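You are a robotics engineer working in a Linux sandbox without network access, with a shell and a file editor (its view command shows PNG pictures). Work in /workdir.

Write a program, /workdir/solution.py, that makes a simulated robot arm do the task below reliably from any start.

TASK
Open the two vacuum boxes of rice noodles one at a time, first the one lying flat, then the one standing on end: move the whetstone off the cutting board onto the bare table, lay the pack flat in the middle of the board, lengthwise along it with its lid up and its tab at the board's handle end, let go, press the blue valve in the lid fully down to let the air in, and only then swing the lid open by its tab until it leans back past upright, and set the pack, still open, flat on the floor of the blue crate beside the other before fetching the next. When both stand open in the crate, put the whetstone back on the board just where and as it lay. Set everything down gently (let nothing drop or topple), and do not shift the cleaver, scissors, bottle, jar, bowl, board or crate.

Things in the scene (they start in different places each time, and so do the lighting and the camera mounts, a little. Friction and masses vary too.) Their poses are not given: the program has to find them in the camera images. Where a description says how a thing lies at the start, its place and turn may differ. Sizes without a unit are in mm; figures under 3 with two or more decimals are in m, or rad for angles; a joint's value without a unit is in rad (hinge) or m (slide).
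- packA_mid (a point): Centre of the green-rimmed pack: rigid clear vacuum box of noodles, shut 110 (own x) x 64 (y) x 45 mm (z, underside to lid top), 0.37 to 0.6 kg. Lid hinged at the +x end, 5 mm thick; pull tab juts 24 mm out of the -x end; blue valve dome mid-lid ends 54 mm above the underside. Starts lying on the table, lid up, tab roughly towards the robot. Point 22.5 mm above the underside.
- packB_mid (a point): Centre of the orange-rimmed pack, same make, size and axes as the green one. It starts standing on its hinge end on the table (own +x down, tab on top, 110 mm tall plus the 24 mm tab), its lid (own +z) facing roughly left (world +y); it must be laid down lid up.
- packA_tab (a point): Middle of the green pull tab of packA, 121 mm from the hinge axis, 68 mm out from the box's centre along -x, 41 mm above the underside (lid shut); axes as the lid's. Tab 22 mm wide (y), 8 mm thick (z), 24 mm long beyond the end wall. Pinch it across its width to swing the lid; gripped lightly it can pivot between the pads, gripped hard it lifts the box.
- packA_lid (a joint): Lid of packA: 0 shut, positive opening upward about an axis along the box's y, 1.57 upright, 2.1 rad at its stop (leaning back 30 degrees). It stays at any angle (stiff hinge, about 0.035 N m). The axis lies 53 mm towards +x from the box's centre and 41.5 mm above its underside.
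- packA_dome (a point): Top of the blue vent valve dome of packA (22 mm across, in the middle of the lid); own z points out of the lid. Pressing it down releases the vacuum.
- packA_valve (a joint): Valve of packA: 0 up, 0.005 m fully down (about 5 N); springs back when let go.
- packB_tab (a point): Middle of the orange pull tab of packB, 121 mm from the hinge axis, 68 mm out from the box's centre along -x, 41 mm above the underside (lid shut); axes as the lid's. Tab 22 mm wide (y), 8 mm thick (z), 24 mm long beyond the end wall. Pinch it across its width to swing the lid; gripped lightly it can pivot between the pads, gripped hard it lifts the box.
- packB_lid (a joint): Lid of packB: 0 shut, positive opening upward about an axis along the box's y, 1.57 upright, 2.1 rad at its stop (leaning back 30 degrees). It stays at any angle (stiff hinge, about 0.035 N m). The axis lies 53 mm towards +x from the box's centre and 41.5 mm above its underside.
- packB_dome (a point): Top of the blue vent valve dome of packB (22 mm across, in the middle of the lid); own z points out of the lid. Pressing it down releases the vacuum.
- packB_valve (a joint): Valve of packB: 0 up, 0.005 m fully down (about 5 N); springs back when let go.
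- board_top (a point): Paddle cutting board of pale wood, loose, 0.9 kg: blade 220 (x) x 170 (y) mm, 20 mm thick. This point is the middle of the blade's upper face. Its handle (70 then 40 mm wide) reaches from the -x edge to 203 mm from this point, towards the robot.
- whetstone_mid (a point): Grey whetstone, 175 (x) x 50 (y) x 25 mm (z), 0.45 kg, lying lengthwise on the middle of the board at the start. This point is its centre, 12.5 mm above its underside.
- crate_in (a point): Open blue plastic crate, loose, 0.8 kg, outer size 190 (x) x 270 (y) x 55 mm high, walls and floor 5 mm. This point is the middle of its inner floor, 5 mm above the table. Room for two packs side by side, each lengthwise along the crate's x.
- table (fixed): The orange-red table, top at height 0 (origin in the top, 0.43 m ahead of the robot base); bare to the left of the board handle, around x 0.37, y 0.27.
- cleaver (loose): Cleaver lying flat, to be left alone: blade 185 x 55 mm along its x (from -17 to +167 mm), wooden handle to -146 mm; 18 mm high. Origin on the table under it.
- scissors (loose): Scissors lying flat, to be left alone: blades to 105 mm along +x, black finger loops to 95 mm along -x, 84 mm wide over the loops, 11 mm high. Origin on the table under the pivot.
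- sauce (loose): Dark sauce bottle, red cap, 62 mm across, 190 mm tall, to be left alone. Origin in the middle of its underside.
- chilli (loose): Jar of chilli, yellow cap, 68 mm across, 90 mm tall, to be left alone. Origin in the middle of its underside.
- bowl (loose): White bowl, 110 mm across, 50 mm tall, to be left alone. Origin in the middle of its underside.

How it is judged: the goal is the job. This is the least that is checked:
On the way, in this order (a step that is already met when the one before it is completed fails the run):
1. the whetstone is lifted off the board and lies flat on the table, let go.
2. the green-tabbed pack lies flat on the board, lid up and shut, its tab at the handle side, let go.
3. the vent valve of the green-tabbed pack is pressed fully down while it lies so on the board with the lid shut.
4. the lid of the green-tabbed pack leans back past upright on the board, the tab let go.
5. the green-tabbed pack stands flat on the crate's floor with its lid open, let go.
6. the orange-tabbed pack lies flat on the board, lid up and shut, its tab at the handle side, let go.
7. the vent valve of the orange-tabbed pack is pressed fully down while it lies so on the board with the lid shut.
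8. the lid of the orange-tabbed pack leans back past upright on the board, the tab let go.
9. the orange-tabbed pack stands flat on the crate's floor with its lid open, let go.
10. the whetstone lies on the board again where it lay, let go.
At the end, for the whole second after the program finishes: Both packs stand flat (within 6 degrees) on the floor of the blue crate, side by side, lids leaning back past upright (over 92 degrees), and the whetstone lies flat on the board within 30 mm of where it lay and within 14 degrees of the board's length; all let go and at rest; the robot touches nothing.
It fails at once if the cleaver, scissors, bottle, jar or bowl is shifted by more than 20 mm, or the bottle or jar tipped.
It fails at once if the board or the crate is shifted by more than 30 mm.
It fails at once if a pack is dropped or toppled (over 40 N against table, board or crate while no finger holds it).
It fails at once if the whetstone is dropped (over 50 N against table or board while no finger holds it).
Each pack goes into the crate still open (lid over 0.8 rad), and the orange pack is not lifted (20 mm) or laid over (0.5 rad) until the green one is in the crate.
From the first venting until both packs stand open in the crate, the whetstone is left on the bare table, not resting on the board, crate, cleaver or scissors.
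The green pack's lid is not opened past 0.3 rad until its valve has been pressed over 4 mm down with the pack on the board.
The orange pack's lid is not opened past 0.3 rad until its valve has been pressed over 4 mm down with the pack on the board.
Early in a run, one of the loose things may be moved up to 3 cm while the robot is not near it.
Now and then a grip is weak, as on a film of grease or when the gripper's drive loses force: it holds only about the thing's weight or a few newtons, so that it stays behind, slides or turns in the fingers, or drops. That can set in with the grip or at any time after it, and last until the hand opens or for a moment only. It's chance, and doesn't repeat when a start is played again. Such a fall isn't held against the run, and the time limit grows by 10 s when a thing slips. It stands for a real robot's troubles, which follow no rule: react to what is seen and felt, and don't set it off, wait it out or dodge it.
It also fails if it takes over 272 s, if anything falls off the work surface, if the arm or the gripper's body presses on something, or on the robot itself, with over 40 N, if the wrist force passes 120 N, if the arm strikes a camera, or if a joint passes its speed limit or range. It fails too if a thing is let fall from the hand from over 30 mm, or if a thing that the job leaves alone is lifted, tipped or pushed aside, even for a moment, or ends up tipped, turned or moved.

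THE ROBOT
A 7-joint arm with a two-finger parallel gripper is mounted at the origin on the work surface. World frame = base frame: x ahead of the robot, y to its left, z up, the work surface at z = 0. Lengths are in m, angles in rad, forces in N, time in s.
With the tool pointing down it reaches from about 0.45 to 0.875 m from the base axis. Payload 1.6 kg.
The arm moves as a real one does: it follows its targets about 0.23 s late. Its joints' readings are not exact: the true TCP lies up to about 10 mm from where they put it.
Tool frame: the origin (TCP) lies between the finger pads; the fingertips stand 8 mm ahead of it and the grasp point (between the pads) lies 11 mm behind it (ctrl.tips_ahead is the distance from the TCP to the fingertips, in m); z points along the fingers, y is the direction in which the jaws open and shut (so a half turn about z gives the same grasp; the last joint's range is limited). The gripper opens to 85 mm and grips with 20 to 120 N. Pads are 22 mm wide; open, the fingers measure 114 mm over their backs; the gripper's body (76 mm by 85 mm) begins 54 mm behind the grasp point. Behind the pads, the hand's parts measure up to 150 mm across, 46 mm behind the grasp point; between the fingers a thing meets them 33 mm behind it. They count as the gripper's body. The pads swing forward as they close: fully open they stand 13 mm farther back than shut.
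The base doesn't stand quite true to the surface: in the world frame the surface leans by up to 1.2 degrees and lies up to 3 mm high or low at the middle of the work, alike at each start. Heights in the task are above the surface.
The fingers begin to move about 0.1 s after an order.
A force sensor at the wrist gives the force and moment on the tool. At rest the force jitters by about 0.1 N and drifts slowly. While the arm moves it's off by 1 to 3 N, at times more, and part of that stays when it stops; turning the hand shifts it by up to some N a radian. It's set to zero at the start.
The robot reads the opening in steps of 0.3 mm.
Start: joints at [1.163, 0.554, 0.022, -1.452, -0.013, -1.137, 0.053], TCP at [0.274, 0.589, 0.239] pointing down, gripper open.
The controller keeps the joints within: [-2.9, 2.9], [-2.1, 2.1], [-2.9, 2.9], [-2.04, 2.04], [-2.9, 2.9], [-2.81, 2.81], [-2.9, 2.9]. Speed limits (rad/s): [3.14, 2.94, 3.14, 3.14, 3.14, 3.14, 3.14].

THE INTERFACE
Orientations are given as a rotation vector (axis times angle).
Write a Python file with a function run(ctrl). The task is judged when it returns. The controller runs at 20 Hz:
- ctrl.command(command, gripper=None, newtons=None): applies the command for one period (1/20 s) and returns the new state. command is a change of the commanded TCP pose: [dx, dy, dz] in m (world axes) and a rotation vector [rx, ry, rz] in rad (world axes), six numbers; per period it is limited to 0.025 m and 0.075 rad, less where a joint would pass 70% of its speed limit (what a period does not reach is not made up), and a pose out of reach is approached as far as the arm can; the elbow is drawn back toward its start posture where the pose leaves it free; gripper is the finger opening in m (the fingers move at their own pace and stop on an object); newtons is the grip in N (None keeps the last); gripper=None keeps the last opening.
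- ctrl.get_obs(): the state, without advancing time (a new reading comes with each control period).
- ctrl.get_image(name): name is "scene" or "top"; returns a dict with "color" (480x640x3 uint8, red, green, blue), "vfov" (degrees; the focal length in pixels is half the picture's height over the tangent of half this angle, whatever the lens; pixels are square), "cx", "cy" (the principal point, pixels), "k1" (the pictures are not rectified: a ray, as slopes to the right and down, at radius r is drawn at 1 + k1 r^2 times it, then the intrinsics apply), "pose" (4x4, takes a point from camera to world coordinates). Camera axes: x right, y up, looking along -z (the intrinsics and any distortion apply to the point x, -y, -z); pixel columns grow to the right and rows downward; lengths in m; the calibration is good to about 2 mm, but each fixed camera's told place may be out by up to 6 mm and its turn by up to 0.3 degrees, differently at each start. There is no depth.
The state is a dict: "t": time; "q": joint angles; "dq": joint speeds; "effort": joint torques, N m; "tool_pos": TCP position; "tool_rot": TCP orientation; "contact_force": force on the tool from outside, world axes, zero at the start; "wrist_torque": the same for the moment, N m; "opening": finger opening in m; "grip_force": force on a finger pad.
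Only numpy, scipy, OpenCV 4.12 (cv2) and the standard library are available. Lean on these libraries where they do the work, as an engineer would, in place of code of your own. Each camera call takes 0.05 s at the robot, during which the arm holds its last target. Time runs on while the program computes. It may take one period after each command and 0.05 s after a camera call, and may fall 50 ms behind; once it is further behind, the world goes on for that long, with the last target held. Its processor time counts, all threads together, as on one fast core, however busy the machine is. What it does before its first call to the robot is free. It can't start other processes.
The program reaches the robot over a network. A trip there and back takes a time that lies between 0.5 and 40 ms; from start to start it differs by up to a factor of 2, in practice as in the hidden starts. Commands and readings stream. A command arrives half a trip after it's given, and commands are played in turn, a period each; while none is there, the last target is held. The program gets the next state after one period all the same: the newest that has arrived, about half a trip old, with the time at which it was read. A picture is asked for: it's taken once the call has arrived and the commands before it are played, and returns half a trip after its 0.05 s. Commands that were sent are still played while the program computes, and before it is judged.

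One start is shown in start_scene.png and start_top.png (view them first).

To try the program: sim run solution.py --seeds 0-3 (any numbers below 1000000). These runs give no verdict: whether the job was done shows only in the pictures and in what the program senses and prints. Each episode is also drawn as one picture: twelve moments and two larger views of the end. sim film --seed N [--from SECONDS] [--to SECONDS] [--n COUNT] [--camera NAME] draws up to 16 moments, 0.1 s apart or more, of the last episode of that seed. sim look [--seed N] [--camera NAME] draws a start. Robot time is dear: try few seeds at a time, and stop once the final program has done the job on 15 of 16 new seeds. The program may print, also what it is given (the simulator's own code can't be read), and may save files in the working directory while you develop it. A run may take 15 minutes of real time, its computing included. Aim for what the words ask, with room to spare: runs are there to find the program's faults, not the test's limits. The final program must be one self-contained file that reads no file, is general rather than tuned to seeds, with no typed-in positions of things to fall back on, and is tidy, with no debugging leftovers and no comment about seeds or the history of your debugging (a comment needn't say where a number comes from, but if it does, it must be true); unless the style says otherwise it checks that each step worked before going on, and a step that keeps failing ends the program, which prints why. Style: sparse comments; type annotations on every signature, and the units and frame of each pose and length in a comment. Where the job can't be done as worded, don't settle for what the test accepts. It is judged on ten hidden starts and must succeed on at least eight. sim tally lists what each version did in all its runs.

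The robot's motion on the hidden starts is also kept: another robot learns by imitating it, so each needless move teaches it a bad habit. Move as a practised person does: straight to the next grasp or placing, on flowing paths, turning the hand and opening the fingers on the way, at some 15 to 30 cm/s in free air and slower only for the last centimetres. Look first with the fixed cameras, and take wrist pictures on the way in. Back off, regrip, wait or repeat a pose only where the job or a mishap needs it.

View /workdir/start_scene.png

View /workdir/start_top.png

```bash
cd /workdir; ls -la; sim --help; sim run --help; sim look --help; sim film --help; nproc; python3 -V
```

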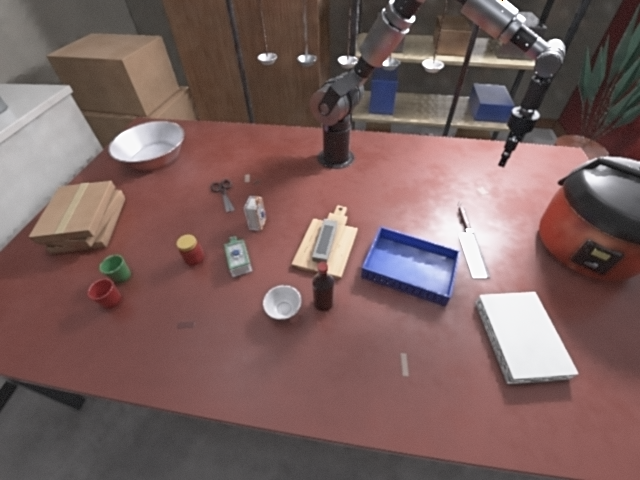

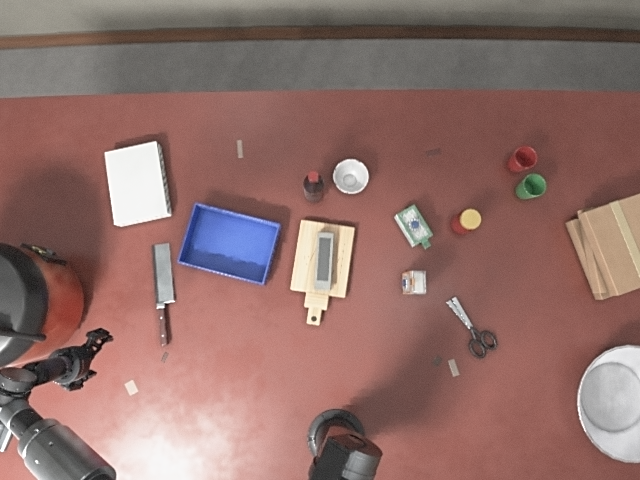

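```text
total 816
drwxr-xr-x  3 agent agent   4096 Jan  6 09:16 .
drwxr-xr-x 23 root  root    4096 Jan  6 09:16 ..
drwxr-xr-x  2 agent agent   4096 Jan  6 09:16 pics
-rw-r--r--  1 agent agent 397390 Jan  1  1970 start_scene.png
-rw-r--r--  1 agent agent 420101 Jan  1  1970 start_top.png
usage: sim [-h] {run,look,film,tally} ...

positional arguments:
  {run,look,film,tally}

options:
  -h, --help            show this help message and exit
usage: sim run [-h] [--seeds SEEDS] [--film] program

positional arguments:
  program

options:
  -h, --help     show this help message and exit
  --seeds SEEDS
  --film
usage: sim look [-h] [--seed SEED] [--camera CAMERA]

options:
  -h, --help       show this help message and exit
  --seed SEED
  --camera CAMERA
usage: sim film [-h] [--seed SEED] [--from START] [--to STOP] [--n N]
                [--camera CAMERA]

options:
  -h, --help       show this help message and exit
  --seed SEED
  --from START
  --to STOP
  --n N
  --camera CAMERA
4
Python 3.13.15
```

```bash
cd /workdir; mkdir -p data; cat > probe.py <<'E'
import numpy as np, cv2, pickle, time, os
def run(ctrl):
    o=ctrl.get_obs(); 
    d={n:ctrl.get_image(n) for n in ("scene","top")}
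    d2={n:ctrl.get_image(n) for n in ("scene","top")}
    k=len(os.listdir('/workdir/data'))
    print(o, ctrl.tips_ahead, [a for a in dir(ctrl) if a[0]!='_'])
    for n in d: print(n,{a:b for a,b in d[n].items() if a!='color'})
    pickle.dump((o,d,d2),open('/workdir/data/s%d_%d.pkl'%(k,os.getpid()),'wb'))
E
time sim run probe.py --seeds 0-1; ls data pics; sim tally
```

```text
seed 0: ran (1.64 s)
  peaks (forces smoothed over 0.04 s; joint_speed as a share of its limit): {'wrist_N': 0.02, 'joint_speed': 0.0}
  printed:
    {'t': 0.0, 'q': array([ 1.16319655,  0.5543622 ,  0.02251071, -1.45152874, -0.01291921,
           -1.13662809,  0.05284166]), 'dq': array([-6.40054049e-04, -3.19435903e-04, -7.23645030e-04,  2.39605157e-04,
            4.43273715e-04,  8.22175521e-04, -1.76435349e-05]), 'effort': array([-5.80804638e-01, -4.08995159e+01, -1.82383645e+00,  1.43385499e+01,
           -5.61318713e-01,  2.73192958e-03,  1.24105580e-02]), 'tool_pos': array([0.27428136, 0.58924355, 0.23882382]), 'tool_rot': array([ 2.64875040e+00,  1.68865424e+00, -1.11848751e-03]), 'contact_force': array([0., 0., 0.]), 'wrist_torque': array([-0.00313657, -0.00202885, -0.00471789]), 'grip_force': 0.0, 'opening': 0.08543999999999999} 0.008 ['MotionError', 'command', 'get_image', 'get_obs', 'tips_ahead']
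    scene {'vfov': 73.55213298941624, 'cx': 321.70883093723893, 'cy': 235.4449813609652, 'k1': -0.03393846857880372, 'pose': array([[-0.13730577, -0.74356839,  0.65441056,  1.2330811 ],
           [ 0.99047861, -0.10971207,  0.0831588 ,  0.13763833],
           [ 0.00996248,  0.65959784,  0.75155268,  0.86724013],
           [ 0.        ,  0.        ,  0.        ,  1.        ]])}
    top {'vfov': 60.7924114659754, 'cx': 320.6305521240924, 'cy': 239.93628583262438, 'k1': -0.049466173575502384, 'pose': array([[-7.32019552e-03,  9.91925302e-01, -1.26612043e-01,
             4.24487069e-01],
           [-9.99973134e-01, -7.30957625e-03,  5.48488351e-04,
             3.68578148e-02],
           [-3.81420907e-04,  1.26612656e-01,  9.91952161e-01,
             1.26183321e+00],
           [ 0.00000000e+00,  0.00000000e+00,  0.00000000e+00,
             1.00000000e+00]])}
seed 1: ran (1.63 s)
  peaks (forces smoothed over 0.04 s; joint_speed as a share of its limit): {'wrist_N': 0.02, 'joint_speed': 0.0}
  printed:
    {'t': 0.0, 'q': array([ 1.16322323,  0.55438665,  0.0224735 , -1.45155529, -0.01291168,
           -1.13655753,  0.05278893]), 'dq': array([-5.42387504e-04, -7.13978478e-05,  5.50604736e-04,  8.17395646e-04,
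            5.27111335e-04,  3.15209904e-04,  1.73703029e-04]), 'effort': array([-5.78992442e-01, -4.08860314e+01, -1.81735398e+00,  1.43546016e+01,
           -5.49306927e-01,  7.91090701e-03,  1.21994276e-02]), 'tool_pos': array([0.27428466, 0.58924717, 0.23879953]), 'tool_rot': array([ 2.64871364e+00,  1.68871444e+00, -1.08315584e-03]), 'contact_force': array([0., 0., 0.]), 'wrist_torque': array([ 0.00465567, -0.01065195,  0.00315149]), 'grip_force': 0.0, 'opening': 0.08543999999999999} 0.008 ['MotionError', 'command', 'get_image', 'get_obs', 'tips_ahead']
    scene {'vfov': 73.55213298941624, 'cx': 321.70883093723893, 'cy': 235.4449813609652, 'k1': -0.03393846857880372, 'pose': array([[-0.09276894, -0.73517352,  0.67150117,  1.23552407],
           [ 0.99563495, -0.07543267,  0.05496326,  0.1163103 ],
           [ 0.0102456 ,  0.67366892,  0.73896226,  0.82879397],
           [ 0.        ,  0.        ,  0.        ,  1.        ]])}
    top {'vfov': 60.7924114659754, 'cx': 320.6305521240924, 'cy': 239.93628583262438, 'k1': -0.049466173575502384, 'pose': array([[-0.02003239,  0.99060341, -0.13529077,  0.40717402],
           [-0.99978235, -0.02063649, -0.00306413,  0.04738315],
           [-0.00582726,  0.13519994,  0.9908012 ,  1.283075  ],
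           [ 0.        ,  0.        ,  0.        ,  1.        ]])}
2 run
data:
s0_861.pkl
s1_862.pkl

pics:
version 1, probe.py: 2 runs, on seeds 0-1; peak wrist force 0 N, highest fall 0 mm, largest shift of a thing to be left alone 0 mm
The program as it stands hasn't run.

real	0m4.205s
user	0m0.021s
sys	0m0.012s
```

```bash
cd /workdir; cat > probe.py <<'E'
import pickle, os
def run(ctrl):
    o=ctrl.get_obs()
    d={n:ctrl.get_image(n) for n in ("scene","top")}
    d2={n:ctrl.get_image(n) for n in ("scene","top")}
    k=len(os.listdir('/workdir/data'))
    print(k,os.getpid())
    pickle.dump((o,d,d2),open('/workdir/data/s%d_%d.pkl'%(k,os.getpid()),'wb'))
E
sim run probe.py --seeds 2-15 | grep -v peaks | paste - - - ; ls data pics; sim look --seed 0 --camera top; python3 -c "import matplotlib, mujoco"; pip list 2>/dev/null
```

```text
seed 2: ran (1.6 s)	  printed:	    4 1266
seed 3: ran (1.59 s)	  printed:	    2 1267
seed 4: ran (1.58 s)	  printed:	    5 1268
seed 5: ran (1.61 s)	  printed:	    3 1269
seed 6: ran (1.61 s)	  printed:	    7 2018
seed 7: ran (1.62 s)	  printed:	    9 2021
seed 8: ran (1.62 s)	  printed:	    8 2024
seed 9: ran (1.63 s)	  printed:	    6 2025
seed 10: ran (1.63 s)	  printed:	    11 2770
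seed 11: ran (1.64 s)	  printed:	    12 2773
seed 12: ran (1.58 s)	  printed:	    10 2776
seed 13: ran (1.58 s)	  printed:	    13 2778
seed 14: ran (1.58 s)	  printed:	    14 3522
seed 15: ran (1.61 s)	  printed:	    15 3524
14 run		
data:
s0_861.pkl
s10_2776.pkl
s11_2770.pkl
s12_2773.pkl
s13_2778.pkl
s14_3522.pkl
s15_3524.pkl
s1_862.pkl
s2_1267.pkl
s3_1269.pkl
s4_1266.pkl
s5_1268.pkl
s6_2025.pkl
s7_2018.pkl
s8_2024.pkl
s9_2021.pkl

pics:
picture: /workdir/pics/look_1.png
Traceback (most recent call last):
  File "<string>", line 1, in <module>
    import matplotlib, mujoco
ModuleNotFoundError: No module named 'matplotlib'
```

```bash
cd /workdir; python3 - <<'E'
import glob,os,pickle,cv2,numpy as np
fs=sorted(glob.glob('data/*.pkl'),key=lambda f:int(f.split('_')[1][:-4]))
for i,f in enumerate(fs): os.rename(f,'data/seed%d.pkl'%i)
T=[];S=[]
for i in range(16):
    o,d,d2=pickle.load(open('data/seed%d.pkl'%i,'rb'))
    T.append(d['top']['color'][110:390,110:560]); S.append(d['scene']['color'][130:380,110:560])
for n,L in(('T',T),('S',S)):
    cv2.imwrite('pics/%s.png'%n,np.vstack([np.hstack(L[r*4:r*4+4]) for r in range(4)])[...,::-1])
o,d,d2=pickle.load(open('data/seed0.pkl','rb'))
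cv2.imwrite('pics/z1.png',cv2.resize(d['top']['color'][150:350,160:500],None,fx=4,fy=4,interpolation=cv2.INTER_CUBIC)[...,::-1])
cv2.imwrite('pics/z2.png',cv2.resize(d['scene']['color'][160:340,160:500],None,fx=4,fy=4,interpolation=cv2.INTER_CUBIC)[...,::-1])
print((d['top']['color'].astype(float)-d2['top']['color']).std())
E
```

View /workdir/pics/T.png

View /workdir/pics/S.png

View /workdir/pics/z1.png

View /workdir/pics/z2.png

```text
3.2456459846277723
```

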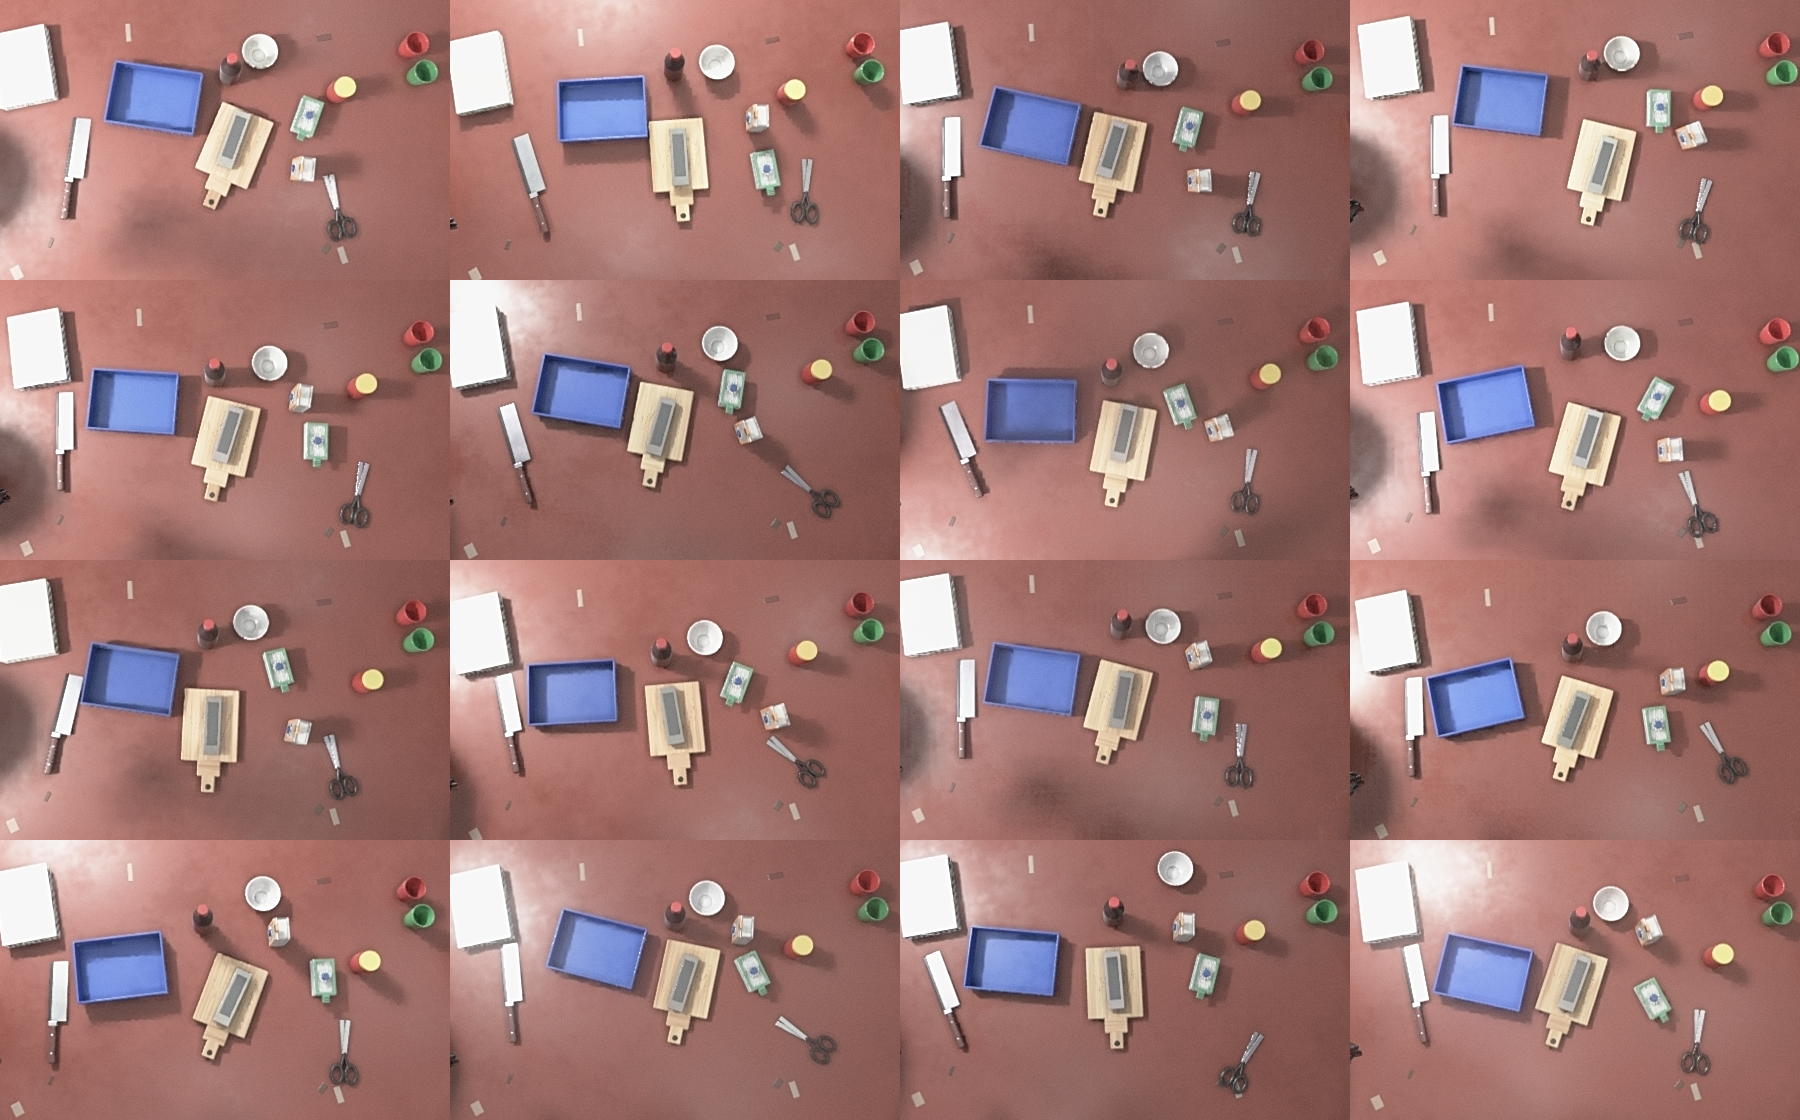

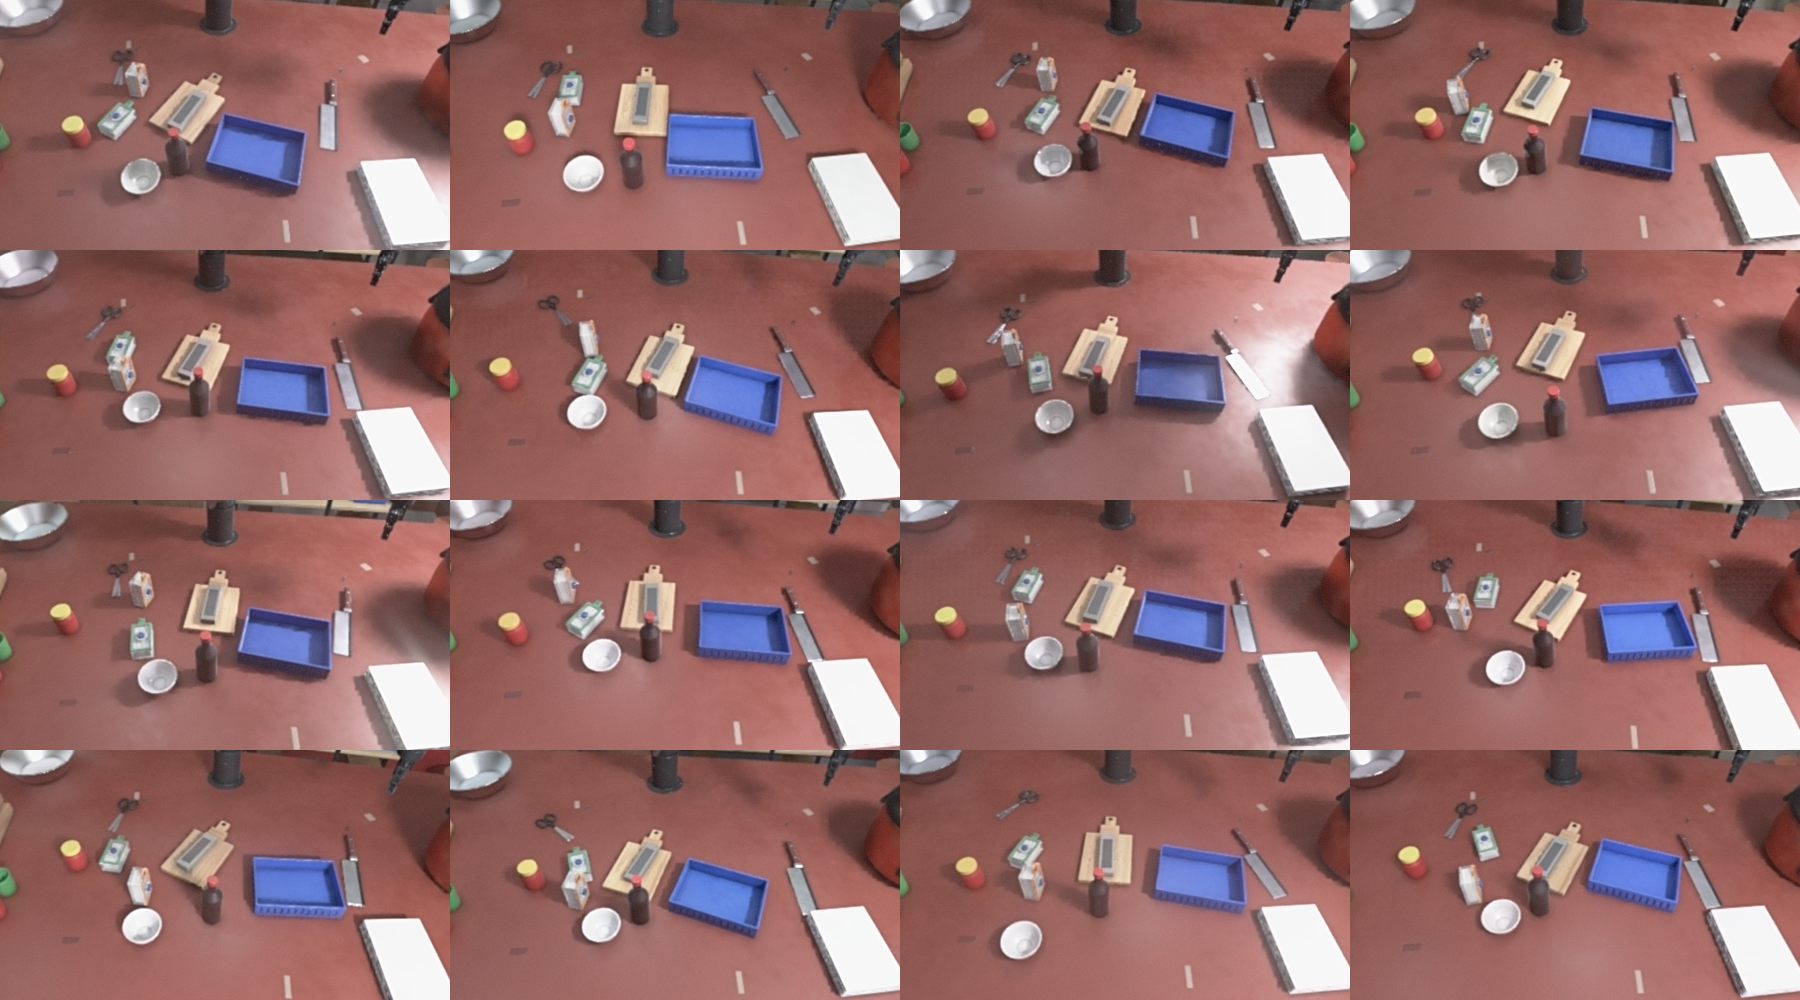

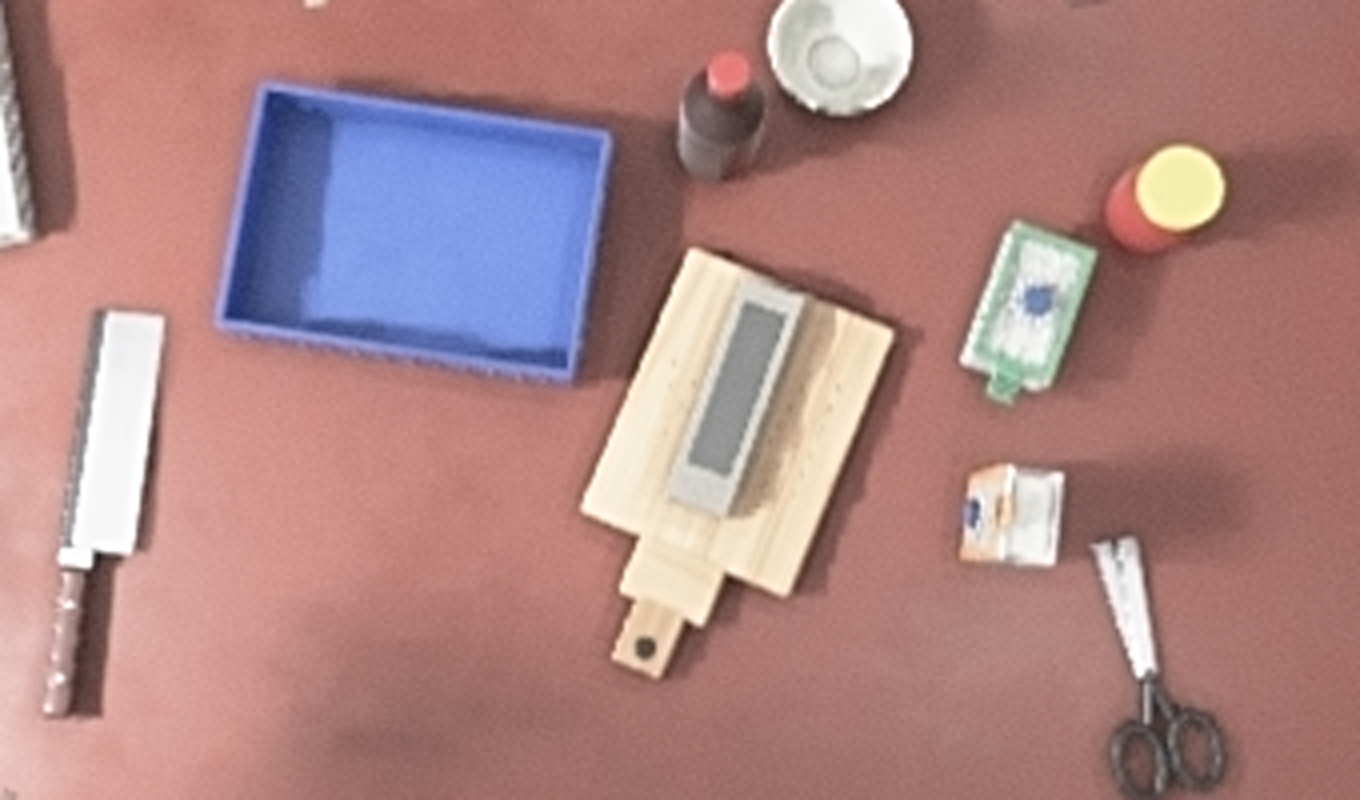

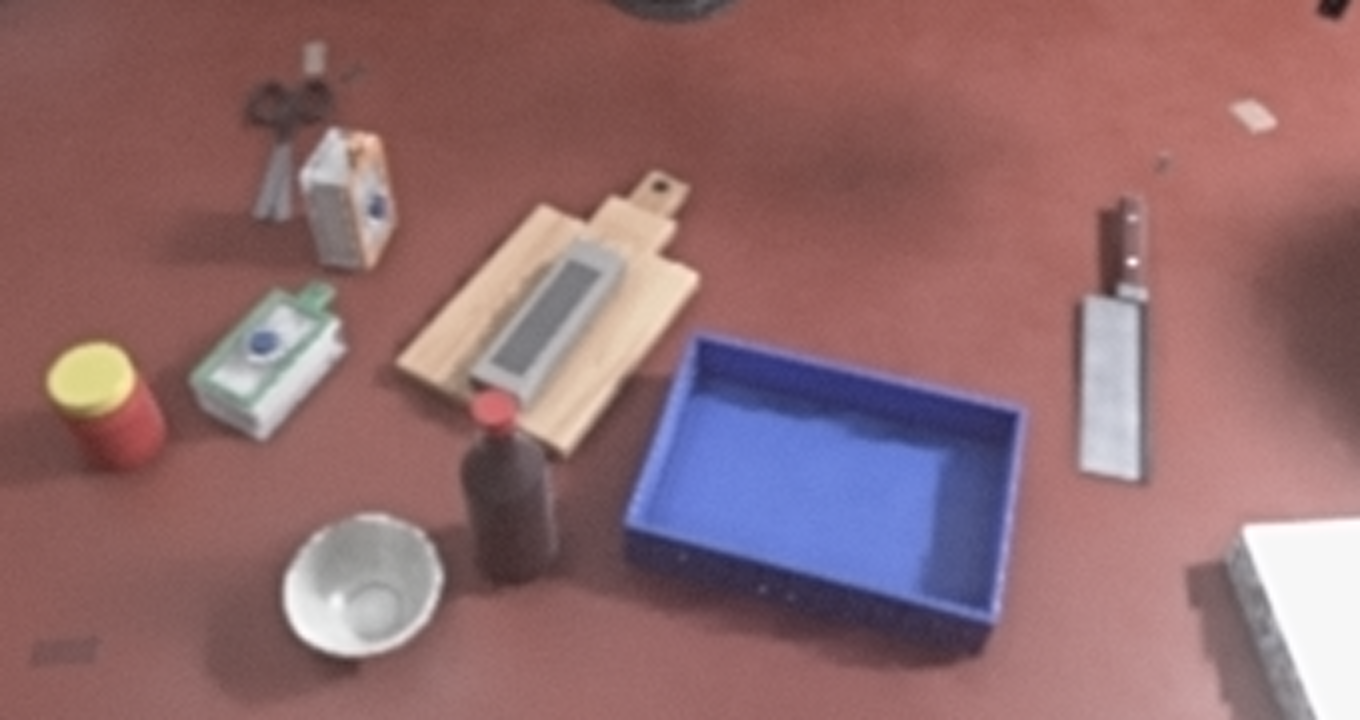

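```bash
cd /workdir; cat > probe.py <<'E'
import pickle, numpy as np
from scipy.spatial.transform import Rotation as Ro
def run(ctrl):
    L=[];I=[]
    o=ctrl.get_obs(); S={'p':o['tool_pos'].copy(),'R':Ro.from_rotvec(o['tool_rot'])}
    def step(p,R,g=None,n=None):
        o=ctrl.command(np.r_[p-S['p'],(R*S['R'].inv()).as_rotvec()],g,n); S['p']=p;S['R']=R
        L.append((o,p,R.as_rotvec())); return o
    def mv(p,R,T,g=None,w=12):
        p0,R0=S['p'],S['R']; p=np.array(p); d=(R*R0.inv()).as_rotvec(); n=int(T*20)
        for i in range(1,n+1):
            s=i/n; s=s*s*(3-2*s); step(p0+(p-p0)*s,Ro.from_rotvec(d*s)*R0,g)
        for i in range(w): o=step(p,R)
        print(np.round(p,3),np.round(o['tool_pos']-p,4),np.round((Ro.from_rotvec(o['tool_rot'])*R.inv()).as_rotvec(),3),o['q'].round(2),o['contact_force'].round(1))
    def pic(): I.append((ctrl.get_obs(),{n:ctrl.get_image(n) for n in('top','scene')}))
    D=Ro.from_euler('x',np.pi)
    print(S['R'].as_matrix().round(2))
    def touch(p):
        p=np.array(p)
        for i in range(200):
            p=p-[0,0,.0005]; o=step(p,S['R'])
            if o['contact_force'][2]>8: break
        for i in range(10): o=step(p,S['R'])
        print('touch',p,o['tool_pos'],o['contact_force'])
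    mv([.42,.27,.03],D,2.5); pic(); touch(S['p'])
    mv([.42,.27,.03],D,.6,0.0,20); pic(); touch(S['p'])
    mv([.42,.27,.2],D,1,0.085)
    mv([.57,0,.12],D,2); pic()
    mv([.57,0,.12],Ro.from_euler('y',-.5)*D,1); pic()
    mv([.57,0,.12],Ro.from_euler('y',-.9)*D,1); pic()
    mv([.6,-.25,.2],D,2); pic()
    mv([.6,-.25,.2],Ro.from_euler('x',-.8)*Ro.from_euler('z',np.pi/2)*D,2.5); pic()
    mv([.6,0,.3],Ro.from_euler('y',.7)*D,3); pic()
    pickle.dump((L,I),open('/workdir/data/kin.pkl','wb'))
E
sim run probe.py --seeds 0; ls pics
```

```text
seed 0: ran (31.52 s)
  peaks (forces smoothed over 0.04 s; joint_speed as a share of its limit): {'wrist_N': 107.23, 'joint_speed': 0.63}
  printed:
    [[ 0.42  0.91 -0.  ]
     [ 0.91 -0.42 -0.  ]
     [-0.   -0.   -1.  ]]
    [0.42 0.27 0.03] [0.     0.0004 0.0007] [ 0.    -0.001  0.001] [ 0.8   0.68 -0.24 -1.95  0.3  -0.54  0.36] [ 1.2 -0.9 -0.1]
    touch [ 0.42   0.27  -0.009] [ 0.42009467  0.26998869 -0.00572936] [-6.75997935 -1.41282786 41.49763898]
    [0.42 0.27 0.03] [ 0.0001 -0.      0.0004] [-0.    -0.001 -0.   ] [ 0.8   0.68 -0.25 -1.95  0.3  -0.54  0.36] [ 0.8 -1.  -0.1]
    touch [0.42   0.27   0.0045] [0.42010145 0.27000599 0.00747965] [-5.80182373 -1.16832141 37.32852036]
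    [0.42 0.27 0.2 ] [-0.0004  0.0003 -0.0005] [-0.001  0.     0.001] [ 0.88  0.43 -0.34 -1.83  0.17 -0.91  0.47] [ 1.  -0.8 -0. ]
    [0.57 0.   0.12] [0.0008 0.0006 0.0004] [-0.    -0.001  0.001] [ 0.19  0.61 -0.2  -1.74  0.15 -0.81 -0.08] [ 1.1 -0.7  0.1]
    [0.57 0.   0.12] [0.0001 0.0001 0.0008] [0.002 0.013 0.001] [ 0.28  0.51 -0.32 -2.04  0.85 -0.19 -0.77] [ 0.8 -1.1  0.6]
    [0.57 0.   0.12] [ 0.0026 -0.0158 -0.0254] [ 0.054  0.26  -0.05 ] [ 0.72  1.27 -1.36 -2.04  2.06 -1.14 -1.44] [ 0.8 -1.   0.9]
    [ 0.6  -0.25  0.2 ] [ 0.0026 -0.0156 -0.0258] [-0.007  0.261 -0.072] [ 0.    1.04 -0.83 -1.1   0.55 -1.47 -0.65] [ 0.9 -0.7 -0.3]
    [ 0.6  -0.25  0.2 ] [ 0.0026 -0.016  -0.0259] [-0.262 -0.056 -0.045] [ 0.45  1.02 -0.72 -1.72 -0.76 -0.72 -0.86] [-0.5 -0.9 -1.1]
    [0.6 0.  0.3] [ 0.0023 -0.0157 -0.0259] [-0.05   0.262 -0.05 ] [ 0.05  1.07 -0.13 -0.72  0.08 -2.32  0.03] [ 0.3 -1.  -1. ]
seed 0 drawn, picture: /workdir/pics/film_17_0.png
1 run
S.png
T.png
film_17_0.png
look_1.png
z1.png
z2.png
```

View /workdir/pics/film_17_0.png

```bash
cd /workdir; cat > kin.py <<'E'
import pickle,numpy as np,cv2
from scipy.spatial.transform import Rotation as Ro
from scipy.optimize import least_squares
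np.set_printoptions(precision=4,suppress=True,linewidth=160)
L,I=pickle.load(open('data/kin.pkl','rb'))
Q=np.array([l[0]['q'] for l in L]);P=np.array([l[0]['tool_pos'] for l in L]);R=Ro.from_rotvec([l[0]['tool_rot'] for l in L])
def fk(Q,x,sg):
    r=Ro.identity(len(Q));p=np.zeros((len(Q),3))
    ax=np.array([[0,0,1],[0,1,0],[0,0,1],[0,-1,0],[0,0,1],[0,sg,0],[0,0,1.]])
    p+= [0,0,x[0]]
    off={1:[x[4],0,0],3:[x[5],0,x[1]],5:[x[6],x[8],x[2]]}
    for i in range(7):
        if i in off: p=p+r.apply(off[i])
        r=r*Ro.from_rotvec(Q[:,i:i+1]*ax[i])
    return p+r.apply([x[7],0,x[3]]),r
for sg in(1,-1):
    s=least_squares(lambda x:(fk(Q,x,sg)[0]-P).ravel(),[.3,.4,.4,.3,0,0,0,0,0]); print(sg,s.x,np.abs(s.fun).max(),(fk(Q,s.x,sg)[1].inv()*R).as_rotvec()[::100])
for i in list(range(0,60,3))+list(range(128,185)): o=L[i][0]; print(i,round(o['t'],3),L[i][1],o['tool_pos'],o['contact_force'],o['opening'],o['grip_force'])
cv2.imwrite('pics/a.png',np.vstack([np.hstack([I[i][1][n]['color'][60:420,140:500] for i in (1,2,3,5,6)]) for n in('top','scene')])[...,::-1])
E
python3 kin.py
```

View /workdir/pics/a.png

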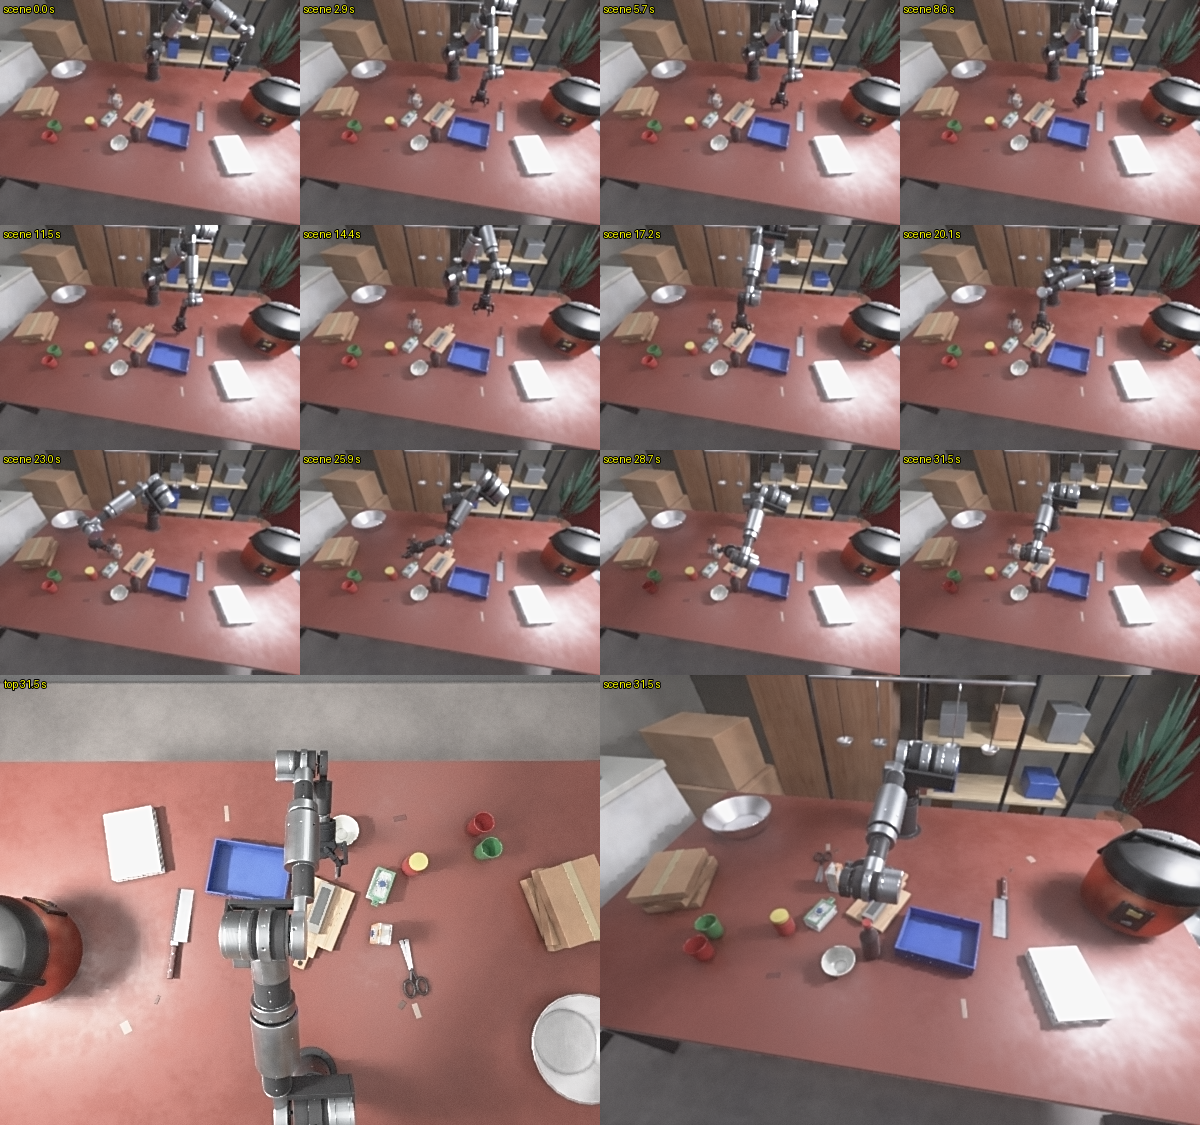

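```text
1 [ 0.2836  0.3331  0.261   0.1389  0.1335  0.1413  0.2463 -0.0006 -0.0585] 0.16938159574218448 [[ 2.846  -0.1501  1.3217]
 [ 1.4434 -0.5203  2.7413]
 [ 1.4935 -0.5466  2.7091]
 [ 2.307  -0.2994  2.1112]
 [ 0.4644  2.803   1.3403]
 [ 1.3425  1.5638  2.3709]]
-1 [ 0.3237  0.4097  0.402   0.2729  0.0797 -0.0239  0.0043  0.0051 -0.0394] 0.02600056183963384 [[ 0.     -0.      3.1414]
 [ 0.     -0.      3.1414]
 [-0.     -0.      3.1414]
 [ 0.      0.      3.1414]
 [-0.      0.      3.1414]
 [ 0.     -0.      3.1414]]
0 0.033 [0.2745 0.5889 0.2386] [0.2743 0.5893 0.2388] [ 0.2573  0.0894 -0.055 ] 0.08543999999999999 0.0
3 0.183 [0.2769 0.5834 0.235 ] [0.2744 0.5892 0.2388] [0.0898 0.1781 0.0184] 0.08543999999999999 0.0
6 0.333 [0.282  0.5722 0.2277] [0.275  0.5875 0.237 ] [-0.4532  0.4965  0.1273] 0.08543999999999999 0.0
9 0.483 [0.2894 0.556  0.2171] [0.2786 0.5793 0.232 ] [0.1304 0.0808 0.0213] 0.08543999999999999 0.0
12 0.633 [0.2987 0.5357 0.2038] [0.2849 0.5663 0.2239] [-0.321   0.7533 -0.263 ] 0.08543999999999999 0.0
15 0.783 [0.3095 0.5121 0.1884] [0.293  0.5489 0.2127] [-0.7773  0.397   0.2679] 0.08543999999999999 0.0
18 0.933 [0.3214 0.486  0.1713] [0.3029 0.5279 0.1989] [-0.0084 -0.0473 -0.8647] 0.08543999999999999 0.0
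21 1.083 [0.3341 0.4582 0.1531] [0.3139 0.5039 0.1831] [0.1699 0.7681 0.255 ] 0.08543999999999999 0.0
24 1.233 [0.3471 0.4296 0.1344] [0.3262 0.4778 0.1669] [ 0.364   0.1544 -0.1752] 0.08543999999999999 0.0
27 1.383 [0.3602 0.401  0.1157] [0.339  0.4502 0.1491] [0.9038 0.7962 0.1668] 0.08543999999999999 0.0
30 1.533 [0.3729 0.3733 0.0975] [0.3519 0.4218 0.1305] [ 0.0854  0.2374 -0.344 ] 0.08543999999999999 0.0
33 1.683 [0.3848 0.3471 0.0805] [0.3648 0.3937 0.1121] [ 0.4794 -0.3672 -0.2401] 0.08543999999999999 0.0
36 1.833 [0.3956 0.3235 0.065 ] [0.3771 0.3666 0.0943] [ 0.805  -0.4201 -0.1792] 0.08543999999999999 0.0
39 1.983 [0.4048 0.3032 0.0517] [0.3886 0.3414 0.0776] [ 0.9612 -1.0641 -0.0619] 0.08543999999999999 0.0
42 2.133 [0.4122 0.287  0.0411] [0.3986 0.3187 0.0622] [ 0.7656 -0.6893  0.2718] 0.08543999999999999 0.0
45 2.283 [0.4174 0.2758 0.0338] [0.4071 0.2997 0.0496] [ 1.4403 -0.4515  0.0507] 0.08543999999999999 0.0
48 2.433 [0.4198 0.2704 0.0302] [0.4135 0.2851 0.0401] [ 1.1902 -0.9667 -0.5559] 0.08543999999999999 0.0
51 2.583 [0.42 0.27 0.03] [0.4176 0.2757 0.0341] [ 1.2049 -1.0437 -0.1233] 0.08543999999999999 0.0
54 2.733 [0.42 0.27 0.03] [0.4193 0.2719 0.0316] [ 1.0557 -0.8463 -0.4853] 0.08543999999999999 0.0
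57 2.883 [0.42 0.27 0.03] [0.4199 0.2709 0.031 ] [ 0.9789 -1.0898 -0.0483] 0.08543999999999999 0.0
128 6.608 [ 0.42    0.27   -0.0035] [ 0.4201  0.27   -0.0005] [ 1.0528 -0.7808 -0.202 ] 0.08543999999999999 0.0
129 6.658 [ 0.42   0.27  -0.004] [ 0.4201  0.27   -0.001 ] [ 1.1646 -0.7383  0.1398] 0.08543999999999999 0.0
130 6.708 [ 0.42    0.27   -0.0045] [ 0.4201  0.27   -0.0015] [ 0.9846 -0.777  -0.0218] 0.08543999999999999 0.0
131 6.758 [ 0.42   0.27  -0.005] [ 0.4201  0.27   -0.002 ] [ 0.9262 -0.8805  0.1928] 0.08543999999999999 0.0
132 6.808 [ 0.42    0.27   -0.0055] [ 0.4201  0.27   -0.0025] [ 1.0734 -1.1455 -0.1142] 0.08543999999999999 0.0
133 6.858 [ 0.42   0.27  -0.006] [ 0.4201  0.27   -0.003 ] [ 0.7664 -0.9023  0.0195] 0.08543999999999999 0.0
134 6.908 [ 0.42    0.27   -0.0065] [ 0.4201  0.27   -0.0035] [ 0.7168 -0.669   0.0192] 0.08543999999999999 0.0
135 6.958 [ 0.42   0.27  -0.007] [ 0.4201  0.27   -0.004 ] [ 0.8392 -0.882   0.0256] 0.08543999999999999 0.0
136 7.008 [ 0.42    0.27   -0.0075] [ 0.4201  0.27   -0.0045] [ 0.9596 -1.0794  0.1347] 0.08543999999999999 0.0
137 7.058 [ 0.42   0.27  -0.008] [ 0.4201  0.27   -0.005 ] [ 0.9785 -0.9178 -0.0162] 0.08543999999999999 0.0
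138 7.108 [ 0.42    0.27   -0.0085] [ 0.4201  0.27   -0.0055] [ 0.3429 -0.852   3.5296] 0.08543999999999999 1.93734340093215
139 7.158 [ 0.42   0.27  -0.009] [ 0.4201  0.27   -0.0056] [-2.6955 -0.4493 22.228 ] 0.08543999999999999 11.019548680633307
140 7.208 [ 0.42   0.27  -0.009] [ 0.4201  0.27   -0.0056] [-2.944  -0.703  22.8546] 0.08543999999999999 11.369162639603019
141 7.258 [ 0.42   0.27  -0.009] [ 0.4201  0.27   -0.0057] [-4.0474 -1.3368 27.7067] 0.08543999999999999 13.80755857564509
142 7.308 [ 0.42   0.27  -0.009] [ 0.4201  0.27   -0.0057] [-4.8554 -1.0967 33.8698] 0.08543999999999999 16.934036649763584
143 7.358 [ 0.42   0.27  -0.009] [ 0.4201  0.27   -0.0057] [-5.3257 -1.2393 36.1677] 0.08543999999999999 18.083134442567825
144 7.408 [ 0.42   0.27  -0.009] [ 0.4201  0.27   -0.0057] [-6.265  -1.475  38.4583] 0.08543999999999999 19.15230682119727
145 7.458 [ 0.42   0.27  -0.009] [ 0.4201  0.27   -0.0057] [-6.4238 -1.3527 39.8291] 0.08543999999999999 19.797532204538584
146 7.508 [ 0.42   0.27  -0.009] [ 0.4201  0.27   -0.0057] [-6.8075 -1.3224 40.6781] 0.08543999999999999 20.375957619398832
147 7.558 [ 0.42   0.27  -0.009] [ 0.4201  0.27   -0.0057] [-6.6443 -1.6939 41.1849] 0.08543999999999999 20.533459950238466
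148 7.608 [ 0.42   0.27  -0.009] [ 0.4201  0.27   -0.0057] [-6.7454 -1.5449 41.3888] 0.08543999999999999 20.63348650932312
149 7.658 [ 0.42   0.27  -0.009] [ 0.4201  0.27   -0.0057] [-6.76   -1.4128 41.4976] 0.08543999999999999 20.72183657437563
150 7.708 [ 0.42    0.27   -0.0082] [ 0.4201  0.27   -0.0057] [-6.913  -1.6649 41.6968] 0.08543999999999999 20.779941827058792
151 7.758 [ 0.42    0.27   -0.0061] [ 0.4201  0.27   -0.0057] [-6.7727 -1.4846 41.585 ] 0.08543999999999999 20.804447885602713
152 7.808 [ 0.42    0.27   -0.0029] [ 0.4202  0.27   -0.0055] [-16.8172  -2.8766  93.1411] 0.08437199999999999 46.82664387859404
153 7.858 [0.42   0.27   0.0011] [ 0.4206  0.2705 -0.004 ] [-16.007   -6.379  107.7823] 0.080367 53.61030338332057
154 7.908 [0.42   0.27   0.0057] [ 0.4215  0.2699 -0.0019] [-15.9297  -6.7393 109.8956] 0.07449299999999999 54.783532563596964
155 7.958 [0.42   0.27   0.0105] [0.4223 0.269  0.0002] [-12.749   -8.4086  94.8106] 0.06781799999999999 47.33385485596955
156 8.008 [0.42   0.27   0.0153] [0.4231 0.2684 0.0021] [-7.052  -9.1328 69.4698] 0.060608999999999996 34.68187641352415
157 8.058 [0.42   0.27   0.0199] [0.4237 0.2684 0.0038] [-0.1329 -7.0229 39.4503] 0.053133 19.871386773884296
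158 8.108 [0.42   0.27   0.0239] [0.4234 0.2687 0.0054] [ 2.8236 -3.5777  6.2154] 0.04539 3.107252495829016
159 8.158 [0.42   0.27   0.0271] [0.4215 0.2694 0.0071] [ 0.7106 -0.8107 -0.3701] 0.037647 0.0
160 8.208 [0.42   0.27   0.0292] [0.4199 0.2697 0.0097] [ 0.3106 -0.3329 -0.0092] 0.029636999999999997 0.0
161 8.258 [0.42 0.27 0.03] [0.419  0.2693 0.0133] [ 1.3202 -1.1432 -0.2837] 0.021627 0.0
162 8.308 [0.42 0.27 0.03] [0.419  0.2691 0.0173] [ 0.6929 -1.2695  0.0364] 0.013616999999999999 0.0
163 8.358 [0.42 0.27 0.03] [0.4195 0.2692 0.0212] [ 0.8888 -1.7846  0.2204] 0.005607 0.0
164 8.408 [0.42 0.27 0.03] [0.4199 0.2695 0.0244] [ 0.9446 -1.0794  0.4392] 0.000267 0.0
165 8.458 [0.42 0.27 0.03] [0.4201 0.2699 0.0266] [ 1.0291 -0.7809  0.4351] 0.0 0.0
166 8.508 [0.42 0.27 0.03] [0.4201 0.2701 0.028 ] [ 1.071  -0.4638  0.0026] 0.0 0.0
167 8.558 [0.42 0.27 0.03] [0.42   0.2701 0.0287] [ 1.1816 -0.8328  0.1419] 0.0 0.0
168 8.608 [0.42 0.27 0.03] [0.4199 0.27   0.0291] [ 0.9532 -1.1104 -0.109 ] 0.0 0.0
169 8.658 [0.42 0.27 0.03] [0.4199 0.27   0.0294] [ 0.9336 -1.0987 -0.3277] 0.0 0.0
170 8.708 [0.42 0.27 0.03] [0.4198 0.2699 0.0295] [ 1.0806 -1.1421 -0.0286] 0.0 0.0
171 8.758 [0.42 0.27 0.03] [0.4198 0.2699 0.0297] [ 1.201  -0.7545 -0.0769] 0.0 0.0
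172 8.808 [0.42 0.27 0.03] [0.4198 0.2699 0.0298] [ 1.0685 -1.0173 -0.0542] 0.0 0.0
173 8.858 [0.42 0.27 0.03] [0.4199 0.2699 0.0299] [ 1.0339 -0.9845 -0.3496] 0.0 0.0
174 8.908 [0.42 0.27 0.03] [0.4199 0.2699 0.0301] [ 0.9877 -1.074   0.0191] 0.0 0.0
175 8.958 [0.42 0.27 0.03] [0.42   0.2699 0.0302] [ 1.1956 -0.99    0.0072] 0.0 0.0
176 9.008 [0.42 0.27 0.03] [0.42   0.27   0.0302] [ 0.9771 -0.9069 -0.0415] 0.0 0.0
177 9.058 [0.42 0.27 0.03] [0.42   0.27   0.0303] [ 0.888  -0.8996 -0.1227] 0.0 0.0
178 9.108 [0.42 0.27 0.03] [0.42   0.27   0.0303] [ 0.8257 -1.0825 -0.0301] 0.0 0.0
179 9.158 [0.42 0.27 0.03] [0.4201 0.27   0.0304] [ 1.066  -0.9156 -0.0779] 0.0 0.0
180 9.208 [0.42 0.27 0.03] [0.4201 0.27   0.0304] [ 0.7832 -1.1455 -0.1103] 0.0 0.0
181 9.258 [0.42 0.27 0.03] [0.4201 0.27   0.0304] [ 0.7968 -1.0494 -0.0826] 0.0 0.0
182 9.475 [0.42   0.27   0.0295] [0.4201 0.27   0.0304] [ 1.1112 -0.8956 -0.0495] 0.0 0.0
183 9.525 [0.42  0.27  0.029] [0.4201 0.27   0.0304] [ 1.0863 -1.0116 -0.1235] 0.0 0.0
184 9.575 [0.42   0.27   0.0285] [0.4201 0.27   0.0305] [ 0.9864 -1.0035 -0.1118] 0.0 0.0
```

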